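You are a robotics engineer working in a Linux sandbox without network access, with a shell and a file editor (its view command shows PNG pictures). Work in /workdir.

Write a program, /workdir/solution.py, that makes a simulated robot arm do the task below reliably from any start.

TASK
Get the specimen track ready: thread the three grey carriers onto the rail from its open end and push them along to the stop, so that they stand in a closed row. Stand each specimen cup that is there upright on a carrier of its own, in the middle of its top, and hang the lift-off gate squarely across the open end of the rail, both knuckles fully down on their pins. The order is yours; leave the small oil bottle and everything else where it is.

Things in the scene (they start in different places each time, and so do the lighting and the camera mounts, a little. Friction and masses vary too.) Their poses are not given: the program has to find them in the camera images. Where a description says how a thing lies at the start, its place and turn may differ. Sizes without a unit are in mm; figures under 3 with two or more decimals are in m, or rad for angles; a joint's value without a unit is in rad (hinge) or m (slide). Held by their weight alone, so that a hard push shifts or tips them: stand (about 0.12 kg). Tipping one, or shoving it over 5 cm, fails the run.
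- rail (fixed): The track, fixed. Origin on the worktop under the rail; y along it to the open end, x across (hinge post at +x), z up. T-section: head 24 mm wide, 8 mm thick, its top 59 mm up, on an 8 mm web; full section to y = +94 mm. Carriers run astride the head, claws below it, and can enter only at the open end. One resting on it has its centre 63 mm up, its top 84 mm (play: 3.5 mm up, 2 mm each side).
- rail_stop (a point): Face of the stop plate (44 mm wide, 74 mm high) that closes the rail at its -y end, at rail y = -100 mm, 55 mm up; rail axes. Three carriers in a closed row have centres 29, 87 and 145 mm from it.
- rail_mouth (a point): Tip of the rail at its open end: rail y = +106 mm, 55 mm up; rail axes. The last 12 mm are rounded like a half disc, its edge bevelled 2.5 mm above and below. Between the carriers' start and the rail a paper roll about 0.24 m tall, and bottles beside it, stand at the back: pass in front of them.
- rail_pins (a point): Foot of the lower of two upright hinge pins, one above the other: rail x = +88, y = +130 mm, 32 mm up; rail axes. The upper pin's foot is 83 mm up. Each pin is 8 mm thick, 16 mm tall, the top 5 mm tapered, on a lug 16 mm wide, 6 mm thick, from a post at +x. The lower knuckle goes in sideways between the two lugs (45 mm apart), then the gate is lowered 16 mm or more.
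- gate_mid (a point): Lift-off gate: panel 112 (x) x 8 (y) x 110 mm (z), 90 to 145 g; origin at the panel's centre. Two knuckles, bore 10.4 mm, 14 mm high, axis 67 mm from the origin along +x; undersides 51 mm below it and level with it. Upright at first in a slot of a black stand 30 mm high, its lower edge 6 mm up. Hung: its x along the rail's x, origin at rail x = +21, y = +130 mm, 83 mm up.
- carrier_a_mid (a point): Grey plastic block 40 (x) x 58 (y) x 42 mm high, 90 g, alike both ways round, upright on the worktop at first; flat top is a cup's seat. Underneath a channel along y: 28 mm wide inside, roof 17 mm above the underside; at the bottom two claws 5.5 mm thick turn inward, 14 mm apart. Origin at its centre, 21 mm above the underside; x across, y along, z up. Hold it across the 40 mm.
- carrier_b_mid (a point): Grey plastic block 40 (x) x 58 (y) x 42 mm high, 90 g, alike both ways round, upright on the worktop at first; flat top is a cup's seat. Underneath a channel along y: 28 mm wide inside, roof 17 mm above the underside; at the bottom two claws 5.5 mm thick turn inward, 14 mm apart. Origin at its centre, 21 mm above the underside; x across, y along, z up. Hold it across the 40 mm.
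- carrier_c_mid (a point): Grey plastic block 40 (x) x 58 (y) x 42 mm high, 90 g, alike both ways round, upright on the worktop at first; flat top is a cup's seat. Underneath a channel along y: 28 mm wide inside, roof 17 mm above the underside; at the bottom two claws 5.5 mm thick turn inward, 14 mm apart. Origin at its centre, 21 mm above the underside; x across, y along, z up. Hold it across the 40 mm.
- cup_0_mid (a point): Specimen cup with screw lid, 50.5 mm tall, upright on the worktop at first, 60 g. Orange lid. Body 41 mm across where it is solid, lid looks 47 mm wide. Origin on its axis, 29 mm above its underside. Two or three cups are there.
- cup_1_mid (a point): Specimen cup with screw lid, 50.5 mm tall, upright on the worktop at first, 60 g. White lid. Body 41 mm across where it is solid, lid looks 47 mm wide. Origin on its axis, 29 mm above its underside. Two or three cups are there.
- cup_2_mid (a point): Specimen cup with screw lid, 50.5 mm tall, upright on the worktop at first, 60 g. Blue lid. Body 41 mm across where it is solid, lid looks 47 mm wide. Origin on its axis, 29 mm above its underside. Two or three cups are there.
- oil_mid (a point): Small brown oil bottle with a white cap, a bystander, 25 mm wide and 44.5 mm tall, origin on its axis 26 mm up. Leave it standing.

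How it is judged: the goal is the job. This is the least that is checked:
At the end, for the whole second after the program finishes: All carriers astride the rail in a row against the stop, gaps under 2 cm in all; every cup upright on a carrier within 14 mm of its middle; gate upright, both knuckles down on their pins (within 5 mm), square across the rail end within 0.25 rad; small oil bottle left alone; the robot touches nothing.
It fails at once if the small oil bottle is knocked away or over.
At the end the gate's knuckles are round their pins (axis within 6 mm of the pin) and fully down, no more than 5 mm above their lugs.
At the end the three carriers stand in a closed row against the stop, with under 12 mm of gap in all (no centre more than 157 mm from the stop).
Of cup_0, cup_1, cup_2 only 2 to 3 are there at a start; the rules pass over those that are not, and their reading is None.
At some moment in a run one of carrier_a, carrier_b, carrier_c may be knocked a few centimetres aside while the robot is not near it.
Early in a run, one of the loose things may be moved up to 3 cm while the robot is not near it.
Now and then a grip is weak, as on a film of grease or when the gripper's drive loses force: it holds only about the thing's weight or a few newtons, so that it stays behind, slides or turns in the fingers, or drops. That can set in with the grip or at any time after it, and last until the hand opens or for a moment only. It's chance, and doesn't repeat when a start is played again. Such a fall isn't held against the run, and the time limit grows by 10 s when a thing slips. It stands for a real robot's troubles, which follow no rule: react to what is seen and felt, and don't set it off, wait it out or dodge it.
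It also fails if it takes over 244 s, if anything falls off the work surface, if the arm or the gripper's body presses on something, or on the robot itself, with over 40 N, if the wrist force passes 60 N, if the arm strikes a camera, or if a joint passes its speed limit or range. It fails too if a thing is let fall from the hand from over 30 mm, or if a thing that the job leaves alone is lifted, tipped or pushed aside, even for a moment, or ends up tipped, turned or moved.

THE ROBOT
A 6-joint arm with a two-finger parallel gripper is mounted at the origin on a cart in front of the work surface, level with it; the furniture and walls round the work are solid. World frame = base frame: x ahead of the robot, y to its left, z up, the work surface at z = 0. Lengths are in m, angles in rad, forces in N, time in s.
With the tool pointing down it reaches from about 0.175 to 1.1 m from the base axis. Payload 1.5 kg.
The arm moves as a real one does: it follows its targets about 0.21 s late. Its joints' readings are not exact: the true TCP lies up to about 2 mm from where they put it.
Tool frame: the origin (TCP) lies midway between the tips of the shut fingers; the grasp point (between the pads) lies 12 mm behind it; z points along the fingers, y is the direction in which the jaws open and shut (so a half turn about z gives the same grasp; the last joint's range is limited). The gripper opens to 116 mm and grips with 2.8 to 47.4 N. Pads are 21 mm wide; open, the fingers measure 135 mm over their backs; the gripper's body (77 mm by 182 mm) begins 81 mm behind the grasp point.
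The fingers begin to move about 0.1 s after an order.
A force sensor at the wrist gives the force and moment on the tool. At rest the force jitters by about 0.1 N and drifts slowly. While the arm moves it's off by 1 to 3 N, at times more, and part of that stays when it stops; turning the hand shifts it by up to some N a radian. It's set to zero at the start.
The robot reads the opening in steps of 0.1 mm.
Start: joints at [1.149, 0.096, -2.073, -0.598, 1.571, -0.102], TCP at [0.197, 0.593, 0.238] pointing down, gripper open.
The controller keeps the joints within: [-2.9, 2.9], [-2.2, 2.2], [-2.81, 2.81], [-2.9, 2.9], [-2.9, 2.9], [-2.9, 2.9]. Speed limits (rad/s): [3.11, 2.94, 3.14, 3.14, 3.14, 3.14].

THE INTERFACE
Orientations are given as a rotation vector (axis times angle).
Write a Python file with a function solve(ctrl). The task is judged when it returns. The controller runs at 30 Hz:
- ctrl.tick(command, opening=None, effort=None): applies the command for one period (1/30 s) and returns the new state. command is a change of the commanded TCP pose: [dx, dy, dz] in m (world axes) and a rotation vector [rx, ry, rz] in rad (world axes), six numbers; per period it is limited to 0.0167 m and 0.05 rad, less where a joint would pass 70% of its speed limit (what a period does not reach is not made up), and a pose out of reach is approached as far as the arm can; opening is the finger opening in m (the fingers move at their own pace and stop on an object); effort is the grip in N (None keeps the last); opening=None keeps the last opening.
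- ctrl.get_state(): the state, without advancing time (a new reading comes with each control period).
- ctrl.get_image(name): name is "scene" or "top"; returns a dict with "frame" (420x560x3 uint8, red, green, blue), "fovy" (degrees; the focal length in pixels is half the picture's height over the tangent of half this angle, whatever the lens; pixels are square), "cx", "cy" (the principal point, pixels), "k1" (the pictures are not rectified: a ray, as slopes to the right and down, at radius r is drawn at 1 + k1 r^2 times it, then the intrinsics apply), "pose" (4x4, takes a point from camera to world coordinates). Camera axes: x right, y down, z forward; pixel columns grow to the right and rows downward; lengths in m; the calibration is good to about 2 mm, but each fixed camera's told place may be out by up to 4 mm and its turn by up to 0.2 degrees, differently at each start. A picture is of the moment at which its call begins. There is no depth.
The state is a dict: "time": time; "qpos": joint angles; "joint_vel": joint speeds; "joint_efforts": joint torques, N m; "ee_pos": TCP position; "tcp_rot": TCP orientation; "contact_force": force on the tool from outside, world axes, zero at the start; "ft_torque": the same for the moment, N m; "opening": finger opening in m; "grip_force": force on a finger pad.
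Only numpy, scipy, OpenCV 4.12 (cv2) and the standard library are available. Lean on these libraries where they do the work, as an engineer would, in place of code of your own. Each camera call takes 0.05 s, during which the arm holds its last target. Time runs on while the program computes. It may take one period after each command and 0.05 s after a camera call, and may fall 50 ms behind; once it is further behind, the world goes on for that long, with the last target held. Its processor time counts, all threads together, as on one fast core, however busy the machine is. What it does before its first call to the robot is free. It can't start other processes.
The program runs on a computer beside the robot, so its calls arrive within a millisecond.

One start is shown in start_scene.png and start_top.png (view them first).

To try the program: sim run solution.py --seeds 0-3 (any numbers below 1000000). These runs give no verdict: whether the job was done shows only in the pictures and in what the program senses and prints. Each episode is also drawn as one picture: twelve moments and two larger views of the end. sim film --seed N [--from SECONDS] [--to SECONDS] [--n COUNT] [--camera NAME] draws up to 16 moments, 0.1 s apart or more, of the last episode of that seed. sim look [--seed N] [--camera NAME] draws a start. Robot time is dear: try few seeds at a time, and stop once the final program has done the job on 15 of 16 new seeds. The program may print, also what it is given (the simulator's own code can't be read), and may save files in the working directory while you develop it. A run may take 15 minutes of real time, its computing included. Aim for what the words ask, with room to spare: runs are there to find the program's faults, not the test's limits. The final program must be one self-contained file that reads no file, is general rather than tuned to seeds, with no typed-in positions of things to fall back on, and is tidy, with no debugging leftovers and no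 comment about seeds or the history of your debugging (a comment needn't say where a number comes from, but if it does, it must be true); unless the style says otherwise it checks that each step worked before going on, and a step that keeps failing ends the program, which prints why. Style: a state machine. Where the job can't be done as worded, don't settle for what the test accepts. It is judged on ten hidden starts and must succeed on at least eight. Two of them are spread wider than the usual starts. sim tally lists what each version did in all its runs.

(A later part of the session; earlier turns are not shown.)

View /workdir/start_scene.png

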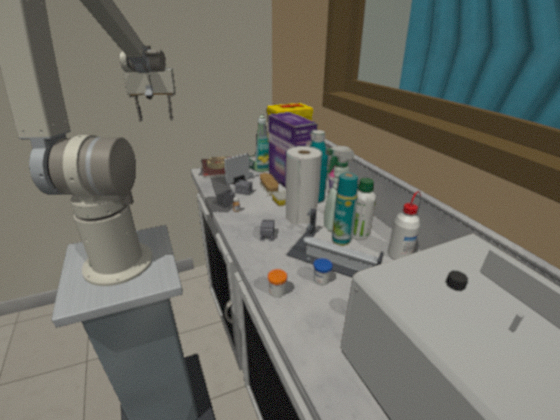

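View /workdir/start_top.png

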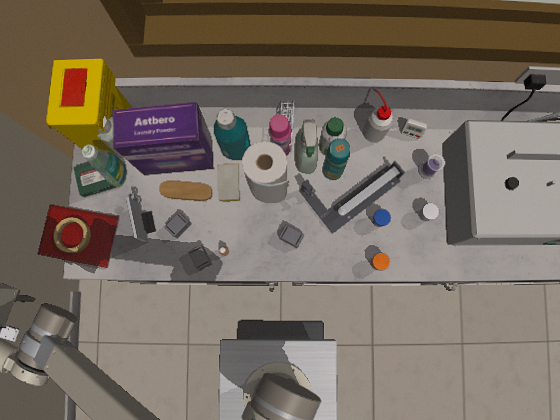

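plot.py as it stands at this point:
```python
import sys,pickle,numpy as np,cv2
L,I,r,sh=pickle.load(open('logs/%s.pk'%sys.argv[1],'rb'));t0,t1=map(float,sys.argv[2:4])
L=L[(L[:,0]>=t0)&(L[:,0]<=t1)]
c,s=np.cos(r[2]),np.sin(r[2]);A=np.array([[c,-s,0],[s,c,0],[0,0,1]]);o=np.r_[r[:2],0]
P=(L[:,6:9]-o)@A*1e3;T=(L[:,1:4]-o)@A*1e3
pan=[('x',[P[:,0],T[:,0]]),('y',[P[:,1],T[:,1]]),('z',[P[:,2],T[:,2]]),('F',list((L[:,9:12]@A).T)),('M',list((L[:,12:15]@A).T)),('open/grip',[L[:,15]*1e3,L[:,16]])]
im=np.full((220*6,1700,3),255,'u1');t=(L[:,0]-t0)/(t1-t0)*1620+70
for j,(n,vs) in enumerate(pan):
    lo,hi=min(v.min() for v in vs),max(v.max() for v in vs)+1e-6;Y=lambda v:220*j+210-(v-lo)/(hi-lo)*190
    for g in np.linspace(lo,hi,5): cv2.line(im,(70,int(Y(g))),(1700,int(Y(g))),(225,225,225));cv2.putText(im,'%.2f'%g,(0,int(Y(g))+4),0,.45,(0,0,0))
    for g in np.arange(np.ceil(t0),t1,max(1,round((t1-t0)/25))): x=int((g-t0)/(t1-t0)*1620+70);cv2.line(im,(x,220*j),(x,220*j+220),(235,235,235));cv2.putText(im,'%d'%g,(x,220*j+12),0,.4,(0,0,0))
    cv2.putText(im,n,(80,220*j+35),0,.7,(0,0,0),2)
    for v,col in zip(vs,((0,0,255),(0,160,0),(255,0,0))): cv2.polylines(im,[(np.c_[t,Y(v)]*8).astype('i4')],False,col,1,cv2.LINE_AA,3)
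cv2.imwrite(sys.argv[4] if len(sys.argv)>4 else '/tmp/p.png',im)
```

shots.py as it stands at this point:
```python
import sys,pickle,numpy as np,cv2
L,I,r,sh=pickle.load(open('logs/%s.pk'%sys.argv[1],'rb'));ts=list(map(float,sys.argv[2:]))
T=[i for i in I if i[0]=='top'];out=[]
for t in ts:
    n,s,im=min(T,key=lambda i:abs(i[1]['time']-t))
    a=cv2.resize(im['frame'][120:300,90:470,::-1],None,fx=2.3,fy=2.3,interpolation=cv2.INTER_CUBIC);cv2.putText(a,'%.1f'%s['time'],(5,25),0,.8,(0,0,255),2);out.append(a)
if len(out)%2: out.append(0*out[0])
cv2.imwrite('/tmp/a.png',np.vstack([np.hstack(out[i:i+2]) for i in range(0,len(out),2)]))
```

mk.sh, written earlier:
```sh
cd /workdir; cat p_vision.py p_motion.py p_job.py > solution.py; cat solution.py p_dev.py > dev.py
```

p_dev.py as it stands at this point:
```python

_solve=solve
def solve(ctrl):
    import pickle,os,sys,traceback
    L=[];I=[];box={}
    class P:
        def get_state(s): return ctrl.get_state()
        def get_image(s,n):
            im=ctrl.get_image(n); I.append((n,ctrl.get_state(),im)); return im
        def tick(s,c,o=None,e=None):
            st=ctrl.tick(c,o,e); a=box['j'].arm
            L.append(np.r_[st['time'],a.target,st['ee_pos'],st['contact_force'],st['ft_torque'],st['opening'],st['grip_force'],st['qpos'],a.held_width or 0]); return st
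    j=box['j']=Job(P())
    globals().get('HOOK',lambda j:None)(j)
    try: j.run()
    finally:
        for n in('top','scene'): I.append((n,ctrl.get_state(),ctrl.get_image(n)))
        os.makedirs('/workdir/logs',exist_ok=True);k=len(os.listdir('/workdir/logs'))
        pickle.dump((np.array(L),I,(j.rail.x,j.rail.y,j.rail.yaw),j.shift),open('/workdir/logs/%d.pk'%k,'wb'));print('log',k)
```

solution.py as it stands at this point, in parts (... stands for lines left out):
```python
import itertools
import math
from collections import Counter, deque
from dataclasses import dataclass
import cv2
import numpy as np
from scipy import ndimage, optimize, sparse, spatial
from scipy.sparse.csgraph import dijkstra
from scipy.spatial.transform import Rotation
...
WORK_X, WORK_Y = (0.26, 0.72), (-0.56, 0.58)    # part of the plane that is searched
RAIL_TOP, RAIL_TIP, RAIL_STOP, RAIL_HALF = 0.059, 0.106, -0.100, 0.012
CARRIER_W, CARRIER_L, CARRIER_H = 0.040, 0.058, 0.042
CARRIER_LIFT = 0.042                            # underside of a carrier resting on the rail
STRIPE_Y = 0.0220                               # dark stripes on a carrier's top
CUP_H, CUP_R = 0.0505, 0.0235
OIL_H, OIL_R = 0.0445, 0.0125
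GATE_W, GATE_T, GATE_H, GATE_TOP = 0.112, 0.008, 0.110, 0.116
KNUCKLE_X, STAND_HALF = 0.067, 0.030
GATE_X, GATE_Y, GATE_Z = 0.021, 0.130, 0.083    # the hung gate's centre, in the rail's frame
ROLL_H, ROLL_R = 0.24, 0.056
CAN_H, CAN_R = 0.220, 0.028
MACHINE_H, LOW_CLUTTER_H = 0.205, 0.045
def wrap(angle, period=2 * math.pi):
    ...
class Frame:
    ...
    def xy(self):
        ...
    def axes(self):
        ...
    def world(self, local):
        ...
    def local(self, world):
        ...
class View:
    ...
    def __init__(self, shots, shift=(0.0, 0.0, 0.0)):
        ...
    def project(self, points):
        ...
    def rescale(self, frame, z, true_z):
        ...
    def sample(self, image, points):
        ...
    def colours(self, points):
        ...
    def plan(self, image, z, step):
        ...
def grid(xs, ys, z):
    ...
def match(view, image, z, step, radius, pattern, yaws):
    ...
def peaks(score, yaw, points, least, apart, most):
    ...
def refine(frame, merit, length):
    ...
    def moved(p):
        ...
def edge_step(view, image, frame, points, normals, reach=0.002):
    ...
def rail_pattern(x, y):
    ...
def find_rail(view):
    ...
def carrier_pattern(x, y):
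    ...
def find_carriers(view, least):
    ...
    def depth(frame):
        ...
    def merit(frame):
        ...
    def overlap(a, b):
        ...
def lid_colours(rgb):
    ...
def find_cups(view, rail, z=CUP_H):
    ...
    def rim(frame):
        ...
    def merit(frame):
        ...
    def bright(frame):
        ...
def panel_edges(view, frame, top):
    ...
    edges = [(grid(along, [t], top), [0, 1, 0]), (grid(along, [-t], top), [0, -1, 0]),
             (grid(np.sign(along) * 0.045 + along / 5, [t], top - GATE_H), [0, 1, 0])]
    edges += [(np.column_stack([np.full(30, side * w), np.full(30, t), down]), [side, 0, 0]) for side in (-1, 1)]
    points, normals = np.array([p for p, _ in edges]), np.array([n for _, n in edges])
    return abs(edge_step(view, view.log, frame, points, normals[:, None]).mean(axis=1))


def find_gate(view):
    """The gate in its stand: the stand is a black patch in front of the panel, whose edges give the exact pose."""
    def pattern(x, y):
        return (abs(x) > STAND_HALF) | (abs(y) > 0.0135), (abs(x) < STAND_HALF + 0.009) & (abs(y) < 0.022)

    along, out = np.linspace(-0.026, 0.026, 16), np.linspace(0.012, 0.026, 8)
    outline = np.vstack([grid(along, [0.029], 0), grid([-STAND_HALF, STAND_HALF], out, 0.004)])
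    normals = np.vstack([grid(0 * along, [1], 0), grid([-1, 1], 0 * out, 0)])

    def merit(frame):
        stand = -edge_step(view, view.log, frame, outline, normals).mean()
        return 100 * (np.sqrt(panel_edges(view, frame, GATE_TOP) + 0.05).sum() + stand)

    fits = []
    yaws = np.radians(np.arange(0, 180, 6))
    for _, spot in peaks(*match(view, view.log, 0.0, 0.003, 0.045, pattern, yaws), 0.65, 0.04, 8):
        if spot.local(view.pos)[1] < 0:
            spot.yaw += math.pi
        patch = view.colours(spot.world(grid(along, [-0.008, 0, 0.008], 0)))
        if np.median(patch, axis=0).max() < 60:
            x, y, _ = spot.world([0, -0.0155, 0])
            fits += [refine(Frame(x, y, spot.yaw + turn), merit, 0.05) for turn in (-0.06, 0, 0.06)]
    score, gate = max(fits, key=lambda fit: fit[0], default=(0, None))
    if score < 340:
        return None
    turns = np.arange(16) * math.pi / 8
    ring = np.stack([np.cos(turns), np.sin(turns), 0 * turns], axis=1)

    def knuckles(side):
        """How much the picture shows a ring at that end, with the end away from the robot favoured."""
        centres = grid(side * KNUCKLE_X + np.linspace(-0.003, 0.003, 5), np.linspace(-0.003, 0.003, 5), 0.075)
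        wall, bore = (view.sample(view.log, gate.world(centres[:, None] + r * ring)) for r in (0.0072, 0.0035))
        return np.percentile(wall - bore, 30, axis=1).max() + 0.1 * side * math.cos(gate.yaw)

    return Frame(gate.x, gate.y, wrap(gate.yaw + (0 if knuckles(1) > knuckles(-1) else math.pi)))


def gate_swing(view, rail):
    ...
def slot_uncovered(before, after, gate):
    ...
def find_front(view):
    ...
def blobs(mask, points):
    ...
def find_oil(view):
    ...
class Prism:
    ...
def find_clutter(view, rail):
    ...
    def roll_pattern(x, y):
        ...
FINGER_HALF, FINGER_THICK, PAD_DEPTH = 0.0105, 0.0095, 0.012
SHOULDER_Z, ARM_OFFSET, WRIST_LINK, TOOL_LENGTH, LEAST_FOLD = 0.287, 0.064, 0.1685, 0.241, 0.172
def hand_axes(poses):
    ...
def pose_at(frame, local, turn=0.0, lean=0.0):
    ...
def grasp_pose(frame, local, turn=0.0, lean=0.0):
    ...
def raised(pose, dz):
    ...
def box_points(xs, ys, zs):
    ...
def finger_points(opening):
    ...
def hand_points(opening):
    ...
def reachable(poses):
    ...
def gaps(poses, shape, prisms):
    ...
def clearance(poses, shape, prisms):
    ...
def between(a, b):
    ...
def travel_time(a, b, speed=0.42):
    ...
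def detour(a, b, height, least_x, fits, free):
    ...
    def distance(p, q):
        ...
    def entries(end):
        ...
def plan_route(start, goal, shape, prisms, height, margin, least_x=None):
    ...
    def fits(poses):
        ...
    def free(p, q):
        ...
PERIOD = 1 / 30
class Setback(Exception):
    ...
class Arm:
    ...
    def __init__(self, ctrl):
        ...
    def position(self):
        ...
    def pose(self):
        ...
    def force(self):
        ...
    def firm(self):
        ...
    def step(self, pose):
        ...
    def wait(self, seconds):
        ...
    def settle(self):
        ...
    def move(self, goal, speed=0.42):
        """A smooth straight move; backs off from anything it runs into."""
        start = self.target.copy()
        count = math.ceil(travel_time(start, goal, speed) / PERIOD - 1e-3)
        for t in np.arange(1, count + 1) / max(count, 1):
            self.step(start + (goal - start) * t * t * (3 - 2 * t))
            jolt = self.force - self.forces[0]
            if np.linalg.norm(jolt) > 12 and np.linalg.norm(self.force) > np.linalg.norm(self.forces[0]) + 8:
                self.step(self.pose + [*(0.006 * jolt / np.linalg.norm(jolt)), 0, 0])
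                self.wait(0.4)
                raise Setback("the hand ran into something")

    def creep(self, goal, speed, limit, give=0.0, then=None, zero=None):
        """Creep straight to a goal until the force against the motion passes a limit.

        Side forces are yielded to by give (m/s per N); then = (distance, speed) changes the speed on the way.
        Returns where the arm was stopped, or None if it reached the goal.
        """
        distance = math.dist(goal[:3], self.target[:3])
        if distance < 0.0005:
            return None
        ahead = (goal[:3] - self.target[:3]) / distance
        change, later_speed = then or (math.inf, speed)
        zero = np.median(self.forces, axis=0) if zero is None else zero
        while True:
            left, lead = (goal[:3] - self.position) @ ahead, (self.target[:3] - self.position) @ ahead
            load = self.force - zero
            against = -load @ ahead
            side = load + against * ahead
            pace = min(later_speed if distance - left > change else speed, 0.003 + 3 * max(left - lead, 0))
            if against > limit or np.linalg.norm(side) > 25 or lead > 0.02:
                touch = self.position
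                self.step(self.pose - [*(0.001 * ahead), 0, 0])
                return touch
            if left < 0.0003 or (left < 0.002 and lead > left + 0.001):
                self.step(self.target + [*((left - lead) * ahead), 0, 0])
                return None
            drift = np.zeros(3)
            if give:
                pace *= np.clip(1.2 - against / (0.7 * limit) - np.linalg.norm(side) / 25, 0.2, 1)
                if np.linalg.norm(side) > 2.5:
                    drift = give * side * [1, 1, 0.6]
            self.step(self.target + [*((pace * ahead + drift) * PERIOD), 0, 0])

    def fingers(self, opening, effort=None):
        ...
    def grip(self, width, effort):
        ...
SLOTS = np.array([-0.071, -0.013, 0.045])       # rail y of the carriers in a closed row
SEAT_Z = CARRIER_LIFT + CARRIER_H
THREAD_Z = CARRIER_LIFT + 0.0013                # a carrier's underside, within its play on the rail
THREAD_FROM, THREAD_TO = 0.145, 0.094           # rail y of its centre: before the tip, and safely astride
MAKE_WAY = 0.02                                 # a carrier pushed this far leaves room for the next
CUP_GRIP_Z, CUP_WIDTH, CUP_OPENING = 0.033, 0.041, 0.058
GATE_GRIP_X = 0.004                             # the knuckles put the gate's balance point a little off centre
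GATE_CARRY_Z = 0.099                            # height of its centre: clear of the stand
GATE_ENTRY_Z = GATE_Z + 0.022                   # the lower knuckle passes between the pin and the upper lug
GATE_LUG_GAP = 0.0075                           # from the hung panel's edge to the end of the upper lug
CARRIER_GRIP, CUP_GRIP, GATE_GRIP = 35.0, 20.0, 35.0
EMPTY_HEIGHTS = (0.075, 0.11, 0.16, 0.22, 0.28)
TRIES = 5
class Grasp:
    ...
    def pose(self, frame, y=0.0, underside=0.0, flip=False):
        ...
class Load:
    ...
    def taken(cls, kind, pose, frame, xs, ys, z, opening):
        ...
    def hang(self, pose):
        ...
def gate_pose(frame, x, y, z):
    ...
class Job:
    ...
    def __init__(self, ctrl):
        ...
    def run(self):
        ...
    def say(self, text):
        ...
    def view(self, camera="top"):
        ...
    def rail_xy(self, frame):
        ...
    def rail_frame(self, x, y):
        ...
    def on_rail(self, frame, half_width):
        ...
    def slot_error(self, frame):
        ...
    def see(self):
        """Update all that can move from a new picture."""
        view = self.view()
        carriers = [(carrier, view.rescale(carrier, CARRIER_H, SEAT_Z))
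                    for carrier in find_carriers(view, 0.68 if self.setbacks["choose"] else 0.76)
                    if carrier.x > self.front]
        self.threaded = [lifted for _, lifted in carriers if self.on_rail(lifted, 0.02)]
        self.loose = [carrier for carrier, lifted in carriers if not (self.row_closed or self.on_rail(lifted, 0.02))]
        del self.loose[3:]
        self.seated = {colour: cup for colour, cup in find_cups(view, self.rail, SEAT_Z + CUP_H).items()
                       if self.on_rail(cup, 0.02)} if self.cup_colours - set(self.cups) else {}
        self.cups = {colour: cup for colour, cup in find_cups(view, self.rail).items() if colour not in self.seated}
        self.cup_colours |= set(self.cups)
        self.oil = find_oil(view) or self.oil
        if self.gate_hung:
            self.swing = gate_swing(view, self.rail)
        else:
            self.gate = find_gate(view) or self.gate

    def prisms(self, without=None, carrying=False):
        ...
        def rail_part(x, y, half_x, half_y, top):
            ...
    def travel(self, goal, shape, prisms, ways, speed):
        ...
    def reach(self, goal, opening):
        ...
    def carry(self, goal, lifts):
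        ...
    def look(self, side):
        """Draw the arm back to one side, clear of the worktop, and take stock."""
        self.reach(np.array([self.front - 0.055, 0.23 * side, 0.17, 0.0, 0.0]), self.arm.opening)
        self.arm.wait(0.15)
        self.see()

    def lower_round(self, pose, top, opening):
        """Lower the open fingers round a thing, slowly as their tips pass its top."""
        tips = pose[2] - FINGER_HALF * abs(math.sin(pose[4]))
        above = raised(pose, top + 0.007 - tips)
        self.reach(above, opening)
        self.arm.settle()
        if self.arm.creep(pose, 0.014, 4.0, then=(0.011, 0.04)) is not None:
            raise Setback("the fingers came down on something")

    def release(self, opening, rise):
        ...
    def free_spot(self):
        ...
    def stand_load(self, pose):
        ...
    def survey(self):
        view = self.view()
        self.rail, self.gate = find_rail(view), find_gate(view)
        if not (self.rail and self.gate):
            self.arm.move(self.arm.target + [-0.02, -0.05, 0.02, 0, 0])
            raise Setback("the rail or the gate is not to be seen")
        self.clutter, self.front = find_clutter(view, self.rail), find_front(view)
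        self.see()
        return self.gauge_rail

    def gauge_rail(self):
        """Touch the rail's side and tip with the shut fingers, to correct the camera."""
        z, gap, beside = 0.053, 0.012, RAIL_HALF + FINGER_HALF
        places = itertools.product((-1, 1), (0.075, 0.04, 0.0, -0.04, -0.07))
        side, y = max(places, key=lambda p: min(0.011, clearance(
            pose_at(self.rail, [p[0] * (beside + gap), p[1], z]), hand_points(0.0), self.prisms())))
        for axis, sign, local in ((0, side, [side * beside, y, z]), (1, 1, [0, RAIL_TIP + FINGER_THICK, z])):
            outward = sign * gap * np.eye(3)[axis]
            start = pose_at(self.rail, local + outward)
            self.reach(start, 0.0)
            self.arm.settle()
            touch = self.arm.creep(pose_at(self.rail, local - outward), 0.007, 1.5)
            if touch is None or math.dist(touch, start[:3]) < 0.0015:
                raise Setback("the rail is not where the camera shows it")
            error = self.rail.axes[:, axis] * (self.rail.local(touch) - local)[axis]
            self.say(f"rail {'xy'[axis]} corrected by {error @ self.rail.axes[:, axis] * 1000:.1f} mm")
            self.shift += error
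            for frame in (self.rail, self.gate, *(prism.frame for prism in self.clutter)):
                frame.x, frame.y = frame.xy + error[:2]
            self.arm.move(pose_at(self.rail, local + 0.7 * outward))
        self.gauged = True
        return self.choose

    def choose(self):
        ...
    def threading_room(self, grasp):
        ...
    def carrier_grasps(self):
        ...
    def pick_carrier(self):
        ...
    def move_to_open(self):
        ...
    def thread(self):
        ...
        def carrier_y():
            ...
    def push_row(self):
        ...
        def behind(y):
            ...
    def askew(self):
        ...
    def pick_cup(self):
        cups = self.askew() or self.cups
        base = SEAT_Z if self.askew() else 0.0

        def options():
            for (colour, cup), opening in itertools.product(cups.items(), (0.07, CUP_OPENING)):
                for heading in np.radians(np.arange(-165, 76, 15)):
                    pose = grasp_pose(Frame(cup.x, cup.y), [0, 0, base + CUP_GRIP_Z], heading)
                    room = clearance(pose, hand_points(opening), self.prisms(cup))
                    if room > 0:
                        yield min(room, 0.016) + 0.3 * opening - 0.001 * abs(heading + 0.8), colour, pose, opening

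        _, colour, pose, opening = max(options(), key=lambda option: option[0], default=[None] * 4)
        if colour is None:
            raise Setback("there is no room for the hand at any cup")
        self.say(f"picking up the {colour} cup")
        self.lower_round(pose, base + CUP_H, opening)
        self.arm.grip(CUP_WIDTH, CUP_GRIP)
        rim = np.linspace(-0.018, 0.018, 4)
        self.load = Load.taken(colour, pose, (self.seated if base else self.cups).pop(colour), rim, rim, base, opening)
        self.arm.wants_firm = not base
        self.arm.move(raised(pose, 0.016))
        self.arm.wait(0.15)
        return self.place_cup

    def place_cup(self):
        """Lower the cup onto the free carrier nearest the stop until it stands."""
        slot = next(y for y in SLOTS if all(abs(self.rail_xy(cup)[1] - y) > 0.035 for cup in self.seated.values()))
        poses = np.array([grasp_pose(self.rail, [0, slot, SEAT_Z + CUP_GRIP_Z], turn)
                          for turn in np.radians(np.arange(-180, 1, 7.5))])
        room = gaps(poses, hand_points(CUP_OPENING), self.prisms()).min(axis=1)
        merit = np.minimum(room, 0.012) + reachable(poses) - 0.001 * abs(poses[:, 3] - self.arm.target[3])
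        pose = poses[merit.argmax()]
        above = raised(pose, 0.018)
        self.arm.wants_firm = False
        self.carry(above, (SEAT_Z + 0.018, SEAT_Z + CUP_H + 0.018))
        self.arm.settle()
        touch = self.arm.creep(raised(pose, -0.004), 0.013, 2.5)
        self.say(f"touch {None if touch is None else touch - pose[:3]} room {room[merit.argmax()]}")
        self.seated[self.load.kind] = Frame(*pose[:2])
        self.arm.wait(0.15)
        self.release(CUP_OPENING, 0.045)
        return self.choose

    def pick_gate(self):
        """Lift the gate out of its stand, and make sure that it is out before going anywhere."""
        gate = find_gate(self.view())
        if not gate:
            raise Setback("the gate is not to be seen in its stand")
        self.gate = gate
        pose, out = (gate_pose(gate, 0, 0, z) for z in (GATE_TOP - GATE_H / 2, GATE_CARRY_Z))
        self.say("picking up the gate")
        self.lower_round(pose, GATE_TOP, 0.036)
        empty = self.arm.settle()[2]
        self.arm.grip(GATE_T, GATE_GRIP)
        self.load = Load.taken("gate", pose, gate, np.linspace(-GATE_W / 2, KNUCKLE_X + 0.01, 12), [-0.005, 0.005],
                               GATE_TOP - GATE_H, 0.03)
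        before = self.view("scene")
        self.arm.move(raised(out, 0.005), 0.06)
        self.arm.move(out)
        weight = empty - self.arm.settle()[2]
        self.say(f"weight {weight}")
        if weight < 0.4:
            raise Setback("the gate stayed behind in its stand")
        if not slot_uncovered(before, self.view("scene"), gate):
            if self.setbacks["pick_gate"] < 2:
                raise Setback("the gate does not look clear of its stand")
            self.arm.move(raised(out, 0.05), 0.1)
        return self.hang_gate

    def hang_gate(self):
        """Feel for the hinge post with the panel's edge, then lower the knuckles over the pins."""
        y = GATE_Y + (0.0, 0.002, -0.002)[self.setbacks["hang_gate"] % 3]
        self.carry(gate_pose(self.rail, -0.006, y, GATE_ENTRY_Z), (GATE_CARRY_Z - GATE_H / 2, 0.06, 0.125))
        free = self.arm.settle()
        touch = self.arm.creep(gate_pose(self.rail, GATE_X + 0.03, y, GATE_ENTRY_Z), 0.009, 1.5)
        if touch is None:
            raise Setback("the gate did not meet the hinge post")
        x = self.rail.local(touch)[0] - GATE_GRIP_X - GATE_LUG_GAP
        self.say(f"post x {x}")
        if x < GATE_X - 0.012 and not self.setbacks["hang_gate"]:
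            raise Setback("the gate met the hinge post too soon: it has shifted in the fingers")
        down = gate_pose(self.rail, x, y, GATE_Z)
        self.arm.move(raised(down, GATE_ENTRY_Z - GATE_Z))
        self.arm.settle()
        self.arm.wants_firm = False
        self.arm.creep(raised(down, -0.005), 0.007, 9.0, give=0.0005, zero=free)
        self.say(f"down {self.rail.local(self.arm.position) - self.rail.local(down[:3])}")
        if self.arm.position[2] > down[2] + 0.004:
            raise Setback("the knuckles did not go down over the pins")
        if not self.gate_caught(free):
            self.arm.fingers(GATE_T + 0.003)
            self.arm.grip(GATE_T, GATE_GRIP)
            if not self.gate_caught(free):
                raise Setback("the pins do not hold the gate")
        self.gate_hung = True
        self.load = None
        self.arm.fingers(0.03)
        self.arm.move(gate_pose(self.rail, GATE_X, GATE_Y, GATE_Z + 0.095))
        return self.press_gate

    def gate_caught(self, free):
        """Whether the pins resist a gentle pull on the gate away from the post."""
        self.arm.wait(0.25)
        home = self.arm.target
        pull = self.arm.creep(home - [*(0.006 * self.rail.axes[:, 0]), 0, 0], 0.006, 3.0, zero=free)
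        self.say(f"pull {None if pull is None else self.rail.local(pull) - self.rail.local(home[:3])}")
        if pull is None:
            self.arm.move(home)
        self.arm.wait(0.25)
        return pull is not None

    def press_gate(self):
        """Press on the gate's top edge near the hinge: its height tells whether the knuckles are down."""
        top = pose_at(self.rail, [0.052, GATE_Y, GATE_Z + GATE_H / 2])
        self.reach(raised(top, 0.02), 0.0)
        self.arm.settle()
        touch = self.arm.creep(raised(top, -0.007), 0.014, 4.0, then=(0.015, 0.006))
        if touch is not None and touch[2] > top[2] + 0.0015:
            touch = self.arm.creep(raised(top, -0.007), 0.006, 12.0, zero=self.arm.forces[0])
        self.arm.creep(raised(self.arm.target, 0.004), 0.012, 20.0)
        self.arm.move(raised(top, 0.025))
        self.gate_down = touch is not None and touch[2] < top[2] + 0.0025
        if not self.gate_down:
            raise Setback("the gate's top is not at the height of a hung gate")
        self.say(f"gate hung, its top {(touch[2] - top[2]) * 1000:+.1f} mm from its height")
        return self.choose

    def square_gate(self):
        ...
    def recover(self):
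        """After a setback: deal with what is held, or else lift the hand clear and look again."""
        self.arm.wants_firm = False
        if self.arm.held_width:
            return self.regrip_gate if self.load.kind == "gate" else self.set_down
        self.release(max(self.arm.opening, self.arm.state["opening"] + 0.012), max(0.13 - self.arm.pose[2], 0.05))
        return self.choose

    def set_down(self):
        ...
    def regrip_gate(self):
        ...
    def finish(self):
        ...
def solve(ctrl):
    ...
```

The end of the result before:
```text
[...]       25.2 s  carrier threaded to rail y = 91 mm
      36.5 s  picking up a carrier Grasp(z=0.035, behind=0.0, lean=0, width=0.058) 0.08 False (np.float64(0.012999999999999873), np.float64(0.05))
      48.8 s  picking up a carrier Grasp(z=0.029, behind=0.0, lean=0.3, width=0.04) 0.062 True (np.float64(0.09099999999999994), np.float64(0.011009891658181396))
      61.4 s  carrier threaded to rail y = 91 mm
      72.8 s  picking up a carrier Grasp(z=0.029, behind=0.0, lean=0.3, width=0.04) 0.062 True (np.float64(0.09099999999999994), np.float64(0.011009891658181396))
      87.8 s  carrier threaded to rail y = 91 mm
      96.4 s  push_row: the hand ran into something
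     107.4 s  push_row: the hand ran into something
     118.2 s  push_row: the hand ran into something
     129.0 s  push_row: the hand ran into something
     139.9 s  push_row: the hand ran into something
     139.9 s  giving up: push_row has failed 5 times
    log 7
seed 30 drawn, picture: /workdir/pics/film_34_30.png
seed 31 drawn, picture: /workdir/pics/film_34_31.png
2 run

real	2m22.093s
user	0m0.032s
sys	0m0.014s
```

```bash
cd /workdir; python3 plot.py 7 86 108; python3 plot.py 5 70 77 /tmp/q.png; python3 shots.py 8 1 139; cp /tmp/a.png /tmp/b.png; python3 shots.py 7 1 49 73 139
```

View /tmp/p.png

View /tmp/q.png

View /tmp/b.png

View /tmp/a.png

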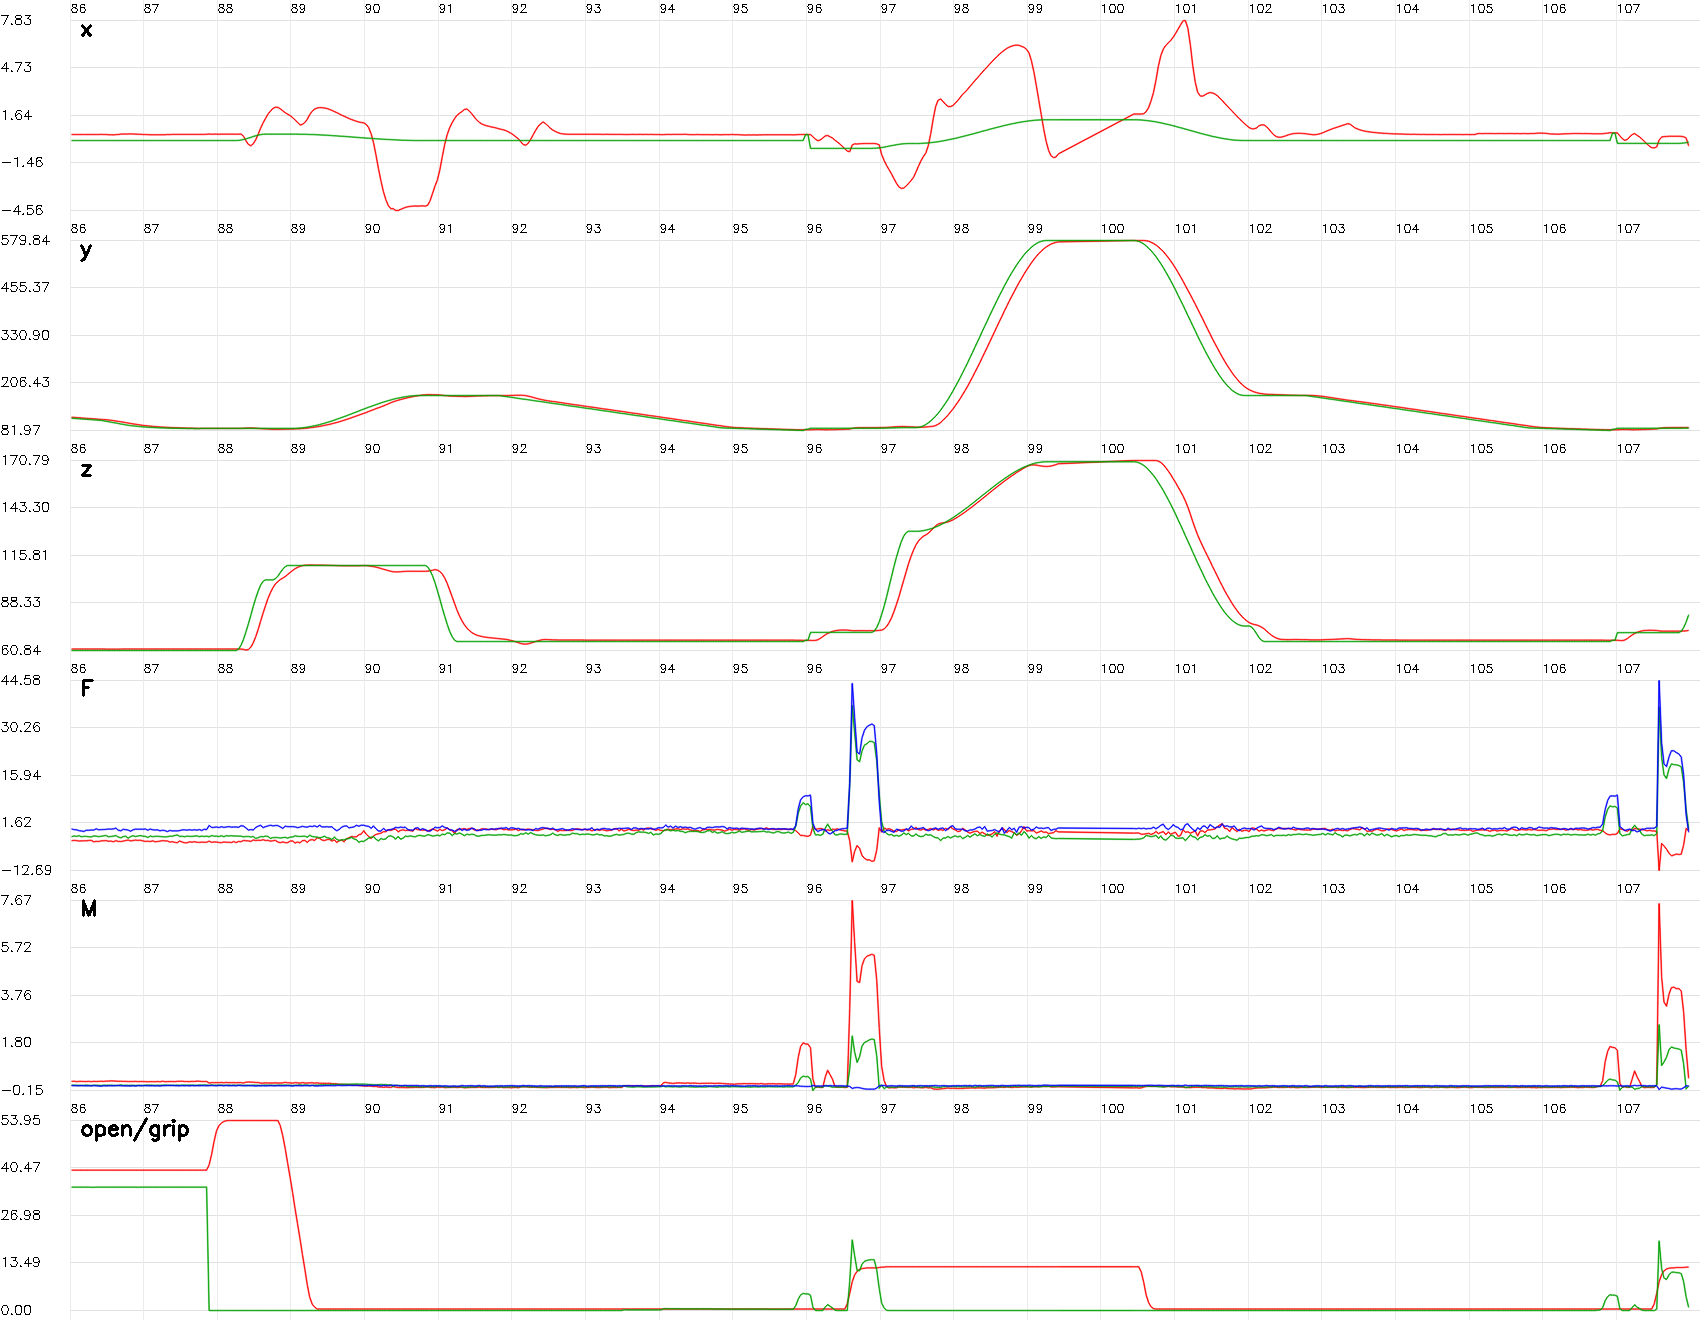

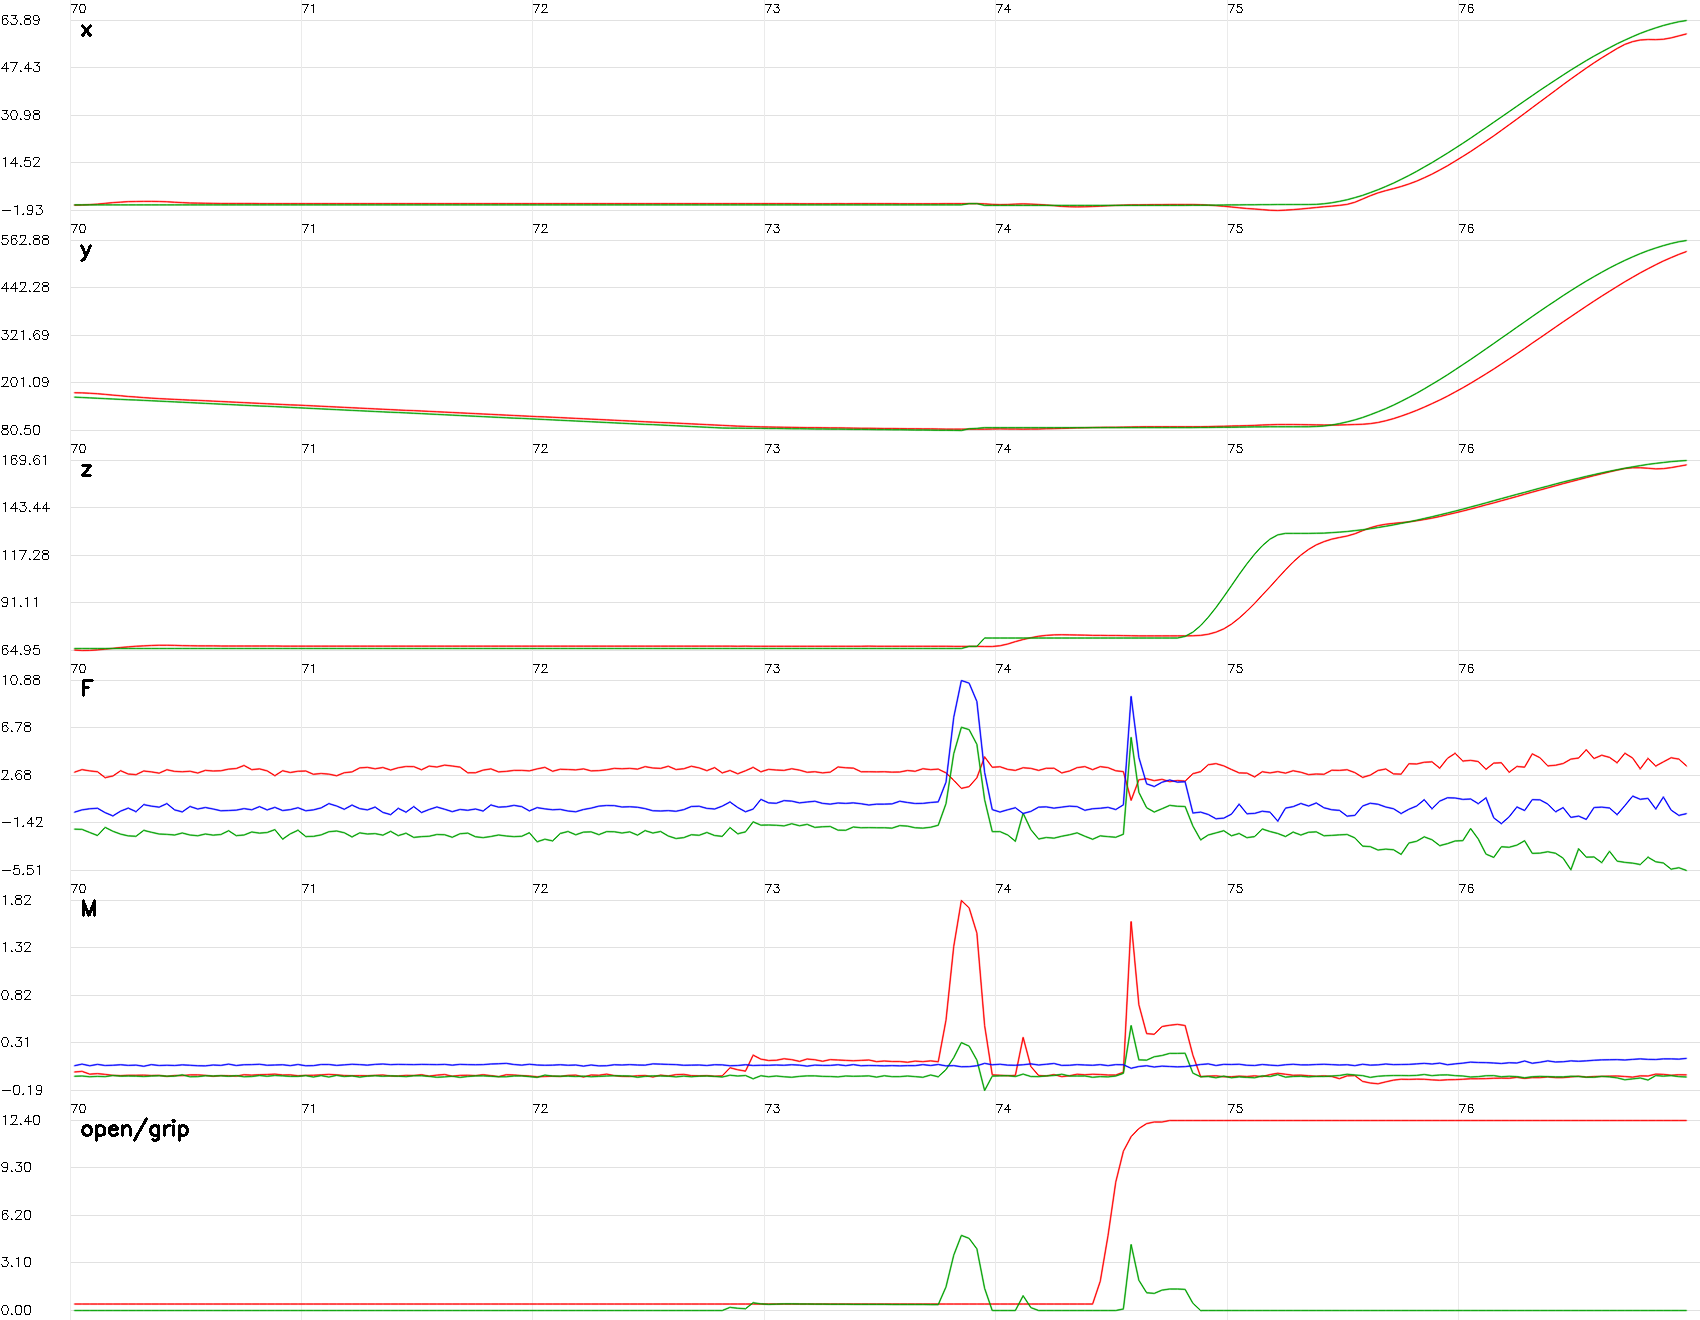

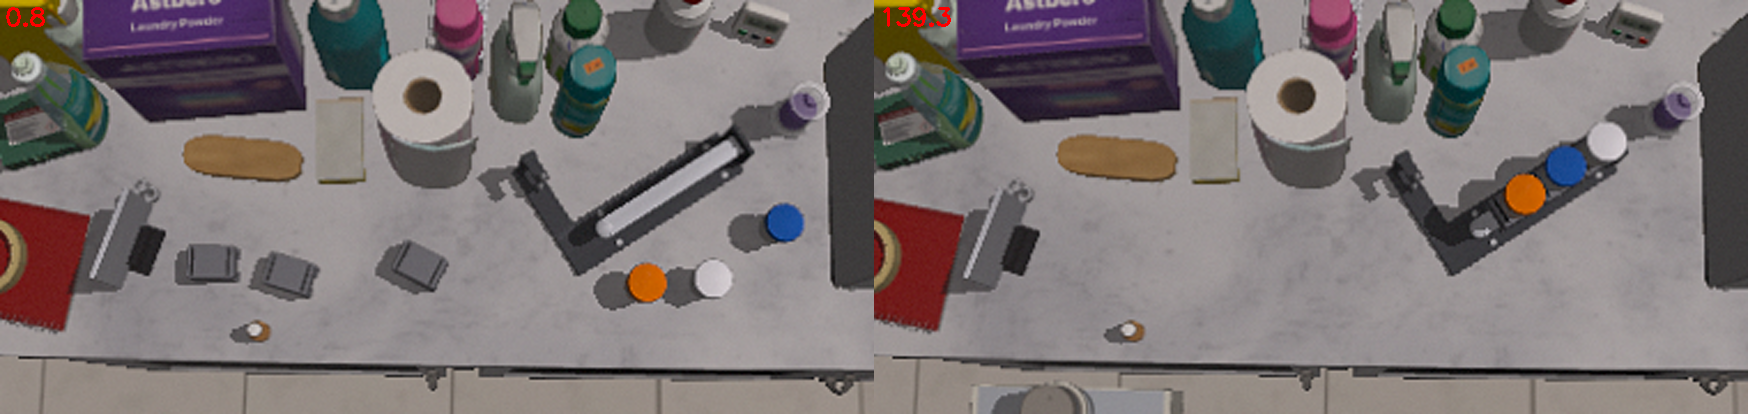

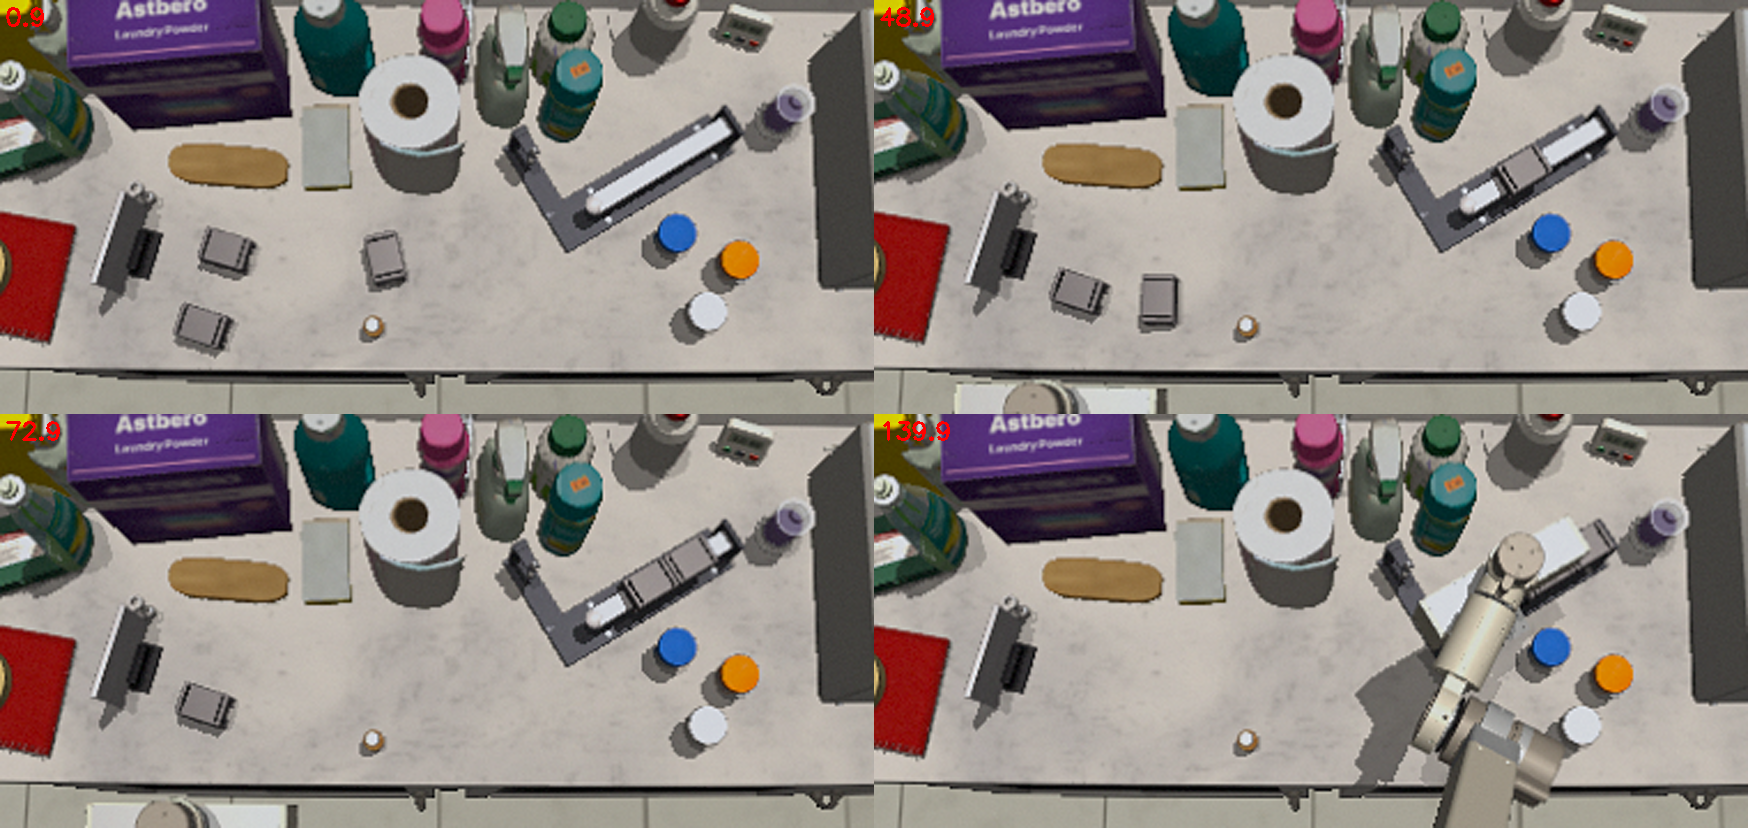

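```bash
cd /workdir; python3 - <<'E'
def rep(a,b):
    global s
    assert s.count(a)==1,(s.count(a),a)
    s=s.replace(a,b)
s=open('p_motion.py').read()
rep('''                self.step(self.pose - [*(0.001 * ahead), 0, 0])
''','''                self.step(self.pose - [*(0.001 * ahead), 0, 0])
                self.wait(0.2)
''')
rep('''        start = self.target.copy()
''','''        start = self.target.copy()
        self.forces.extend([self.force] * self.forces.maxlen)
''')
open('p_motion.py','w').write(s)
s=open('p_job.py').read()
rep('''        self.release(max(self.arm.opening, self.arm.state["opening"] + 0.012), max(0.13 - self.arm.pose[2], 0.05))
''','''        self.arm.wait(0.3)
        opening = self.arm.state["opening"]
        pinching = opening > self.arm.opening + 0.002
        self.release(min(opening + 0.012, 0.115) if pinching else self.arm.opening, max(0.13 - self.arm.pose[2], 0.05))
''')
rep('''        self.arm.wait(0.15)
        self.release(CUP_OPENING''','''        self.release(CUP_OPENING''')
rep("zero=self.arm.forces[0])","zero=free)")
rep('''        self.arm.settle()
        touch = self.arm.creep(raised(top, -0.007), 0.014''','''        free = self.arm.settle()
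        touch = self.arm.creep(raised(top, -0.007), 0.014''')
rep('''        self.arm.wait(0.25)
        home = self.arm.target''','''        home = self.arm.target''')
rep('''            self.arm.move(home)
        self.arm.wait(0.25)
''','''            self.arm.move(home)
            self.arm.settle()
''')
open('p_job.py','w').write(s)
s=open('p_vision.py').read()
rep('''    score, gate = max(fits, key''','''    fits = [fit for fit in fits if grey_face(fit[1])]
    score, gate = max(fits, key''')
rep('''    fits = []
    yaws = np.radians(np.arange(0, 180, 6))''','''    def grey_face(frame):
        face = np.median(view.colours(frame.world(grid(1.7 * along, [GATE_T / 2], 0.075))), axis=0)
        stand = np.median(view.colours(frame.world(grid(along, [0.012, 0.022], 0))), axis=0)
        return np.ptp(face) < 0.35 * face.mean() and stand.mean() < 0.75 * face.mean()

    fits = []
    yaws = np.radians(np.arange(0, 180, 6))''')
rep("def find_gate(view):","def find_gate(view, rail):")
rep("        if np.median(patch, axis=0).max() < 60:","        if np.median(patch, axis=0).max() < 70 and math.dist(spot.xy, rail.xy) > 0.25:")
rep("yaws), 0.65, 0.04, 8)","yaws), 0.6, 0.04, 12)")
rep("score < 340","score < 290")
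open('p_vision.py','w').write(s)
s=open('p_job.py').read()
rep("self.rail, self.gate = find_rail(view), find_gate(view)\n        if not (self.rail and self.gate):","self.rail = find_rail(view)\n        self.gate = self.rail and find_gate(view, self.rail)\n        if not self.gate:")
rep("find_gate(view) or","find_gate(view, self.rail) or");rep("find_gate(self.view())","find_gate(self.view(), self.rail)")
open('p_job.py','w').write(s)
E
sh mk.sh; cat > t5.py <<'E'
import pickle,numpy as np,types,sys,time
src=open('/workdir/solution.py').read().replace("    score, gate = max(fits","    D.append(sorted({(round(s),round(f.x,3),round(f.y,3),round(f.yaw,2)) for s,f in fits})[::-1][:4])\n    score, gate = max(fits").replace("        if np.median(patch, axis=0).max() < 70","        if math.dist(spot.xy,(.43,.37))<.1: D.append((round(float(_),2),int(np.median(patch,axis=0).max())))\n        if np.median(patch, axis=0).max() < 70")
m=types.ModuleType('m');sys.modules['m']=m;m.D=[];exec(src,m.__dict__)
def go(tag,v,r):
    m.D.clear();t=time.time();g=m.find_gate(v,r);print(tag,'%.2f'%(time.time()-t),str(m.D).replace('np.float64',''))
for k in range(23):
    v=m.View(pickle.load(open('d/g%d.pk'%k,'rb'))['top'][:2]);go(k,v,m.find_rail(v))
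for k in (7,8):
    L,I,r,sh=pickle.load(open('logs/%d.pk'%k,'rb'));T=[i for i in I if i[0]=='top']
    for n,s,im in T[:24:4]: go('L%d %.0f'%(k,s['time']),m.View([im],sh),m.Frame(*r))
E
python3 t5.py
```

```text
0 0.34 [(0.84, 22), (0.67, 102), [(440, (0.439), (0.397), (3.07)), (282, (0.653), (0.227), (1.7))]]
1 0.37 [(0.92, 12), (0.69, 69), [(428, (0.448), (0.41), (3.33)), (292, (0.66), (0.221), (1.69)), (189, (0.465), (0.295), (2.45)), (187, (0.467), (0.294), (2.43))]]
2 0.25 [(0.87, 10), [(507, (0.458), (0.404), (2.8))]]
3 0.37 [(0.71, 48), [(458, (0.36), (0.389), (2.86)), (291, (0.656), (0.219), (1.7))]]
4 0.30 [(0.76, 30), [(478, (0.451), (0.391), (2.89)), (316, (0.652), (0.221), (1.7))]]
5 0.43 [(0.77, 32), [(507, (0.397), (0.396), (2.77)), (322, (0.655), (0.22), (1.65)), (231, (0.716), (-0.073), (-0.06)), (208, (0.719), (-0.072), (0.05))]]
6 0.33 [(0.75, 35), [(512, (0.469), (0.398), (3.02))]]
7 0.47 [(0.72, 34), [(514, (0.4), (0.322), (3.41)), (307, (0.658), (0.223), (1.7)), (253, (0.65), (-0.078), (1.28)), (243, (0.65), (-0.078), (1.48))]]
8 0.32 [(0.79, 25), [(483, (0.452), (0.378), (3.04)), (315, (0.656), (0.22), (1.67)), (288, (0.454), (0.384), (3.0))]]
9 0.26 [(0.78, 34), [(490, (0.425), (0.4), (3.48)), (324, (0.662), (0.222), (1.68))]]
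10 0.27 [(0.9, 35), [(403, (0.451), (0.386), (3.41)), (270, (0.657), (0.223), (1.7))]]
11 0.37 [(0.89, 16), [(489, (0.386), (0.349), (2.84)), (305, (0.65), (0.22), (1.68)), (305, (0.65), (0.219), (1.67))]]
12 0.28 [(0.81, 28), [(489, (0.445), (0.389), (2.84)), (313, (0.657), (0.225), (1.7))]]
13 0.45 [(0.83, 26), [(495, (0.436), (0.409), (2.74)), (302, (0.658), (0.222), (1.69)), (167, (0.647), (0.583), (1.52)), (159, (0.651), (0.585), (1.69))]]
14 0.28 [(0.76, 35), [(501, (0.393), (0.346), (3.24)), (302, (0.653), (0.223), (1.7)), (302, (0.652), (0.223), (1.7))]]
15 0.35 [(0.85, 29), [(447, (0.452), (0.375), (3.32)), (290, (0.654), (0.226), (1.67))]]
16 0.39 [(0.73, 32), [(512, (0.451), (0.387), (3.02)), (206, (0.646), (0.578), (1.8)), (184, (0.641), (0.574), (1.77))]]
17 0.35 [(0.82, 30), [(473, (0.398), (0.356), (3.43)), (326, (0.654), (0.219), (1.69)), (224, (0.722), (-0.079), (0.1)), (215, (0.718), (-0.076), (-0.07))]]
18 0.31 [(0.78, 27), [(488, (0.471), (0.385), (3.21)), (294, (0.657), (0.225), (1.69)), (294, (0.657), (0.225), (1.68))]]
19 0.25 [(0.78, 46), [(443, (0.373), (0.379), (3.18))]]
20 0.19 [(0.96, 24), (0.65, 83), [(401, (0.41), (0.344), (3.55)), (178, (0.64), (0.566), (1.78)), (171, (0.648), (0.566), (1.63)), (166, (0.643), (0.573), (1.6))]]
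21 0.31 [(0.78, 40), [(439, (0.458), (0.416), (2.84))]]
22 0.31 [(0.86, 15), [(482, (0.448), (0.408), (3.41)), (302, (0.656), (0.22), (1.7)), (296, (0.656), (0.219), (1.65))]]
L7 0 0.40 [(0.75, 30), [(482, (0.456), (0.381), (2.89)), (320, (0.657), (0.221), (1.67)), (290, (0.458), (0.387), (2.87)), (268, (0.311), (-0.487), (1.6))]]
L7 13 0.42 [(0.74, 30), [(480, (0.456), (0.381), (2.89)), (322, (0.657), (0.221), (1.67)), (285, (0.458), (0.387), (2.87)), (279, (0.592), (0.508), (1.73))]]
L7 49 0.45 [(0.74, 31), [(485, (0.456), (0.381), (2.89)), (321, (0.657), (0.221), (1.66)), (287, (0.459), (0.387), (2.87)), (268, (0.312), (-0.487), (1.6))]]
L7 99 0.51 [(0.74, 30), [(483, (0.456), (0.381), (2.89)), (323, (0.657), (0.222), (1.68)), (289, (0.458), (0.387), (2.87)), (269, (0.312), (-0.487), (1.6))]]
L7 121 0.44 [(0.75, 29), [(482, (0.456), (0.381), (2.89)), (326, (0.657), (0.221), (1.68)), (284, (0.459), (0.387), (2.86)), (269, (0.311), (-0.488), (1.6))]]
L7 140 0.40 [(0.75, 31), [(483, (0.456), (0.381), (2.89)), (315, (0.657), (0.222), (1.68)), (289, (0.459), (0.387), (2.87)), (244, (0.589), (0.513), (1.81))]]
L8 0 0.26 [(0.86, 37), [(290, (0.451), (0.398), (2.78))]]
L8 14 0.24 [(0.86, 37), [(290, (0.451), (0.398), (2.78)), (275, (0.452), (0.4), (2.82))]]
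L8 45 0.29 [(0.85, 37), [(290, (0.451), (0.398), (2.78)), (272, (0.452), (0.4), (2.82))]]
L8 89 0.32 [(0.85, 38), [(298, (0.655), (0.214), (1.72)), (298, (0.655), (0.214), (1.7)), (289, (0.451), (0.398), (2.78)), (273, (0.452), (0.4), (2.82))]]
L8 113 0.28 [(0.86, 38), [(302, (0.655), (0.214), (1.7)), (289, (0.451), (0.398), (2.78)), (271, (0.452), (0.4), (2.82))]]
L8 139 0.32 [(0.85, 38), [(295, (0.655), (0.214), (1.7)), (288, (0.451), (0.398), (2.78)), (270, (0.452), (0.4), (2.82))]]
```

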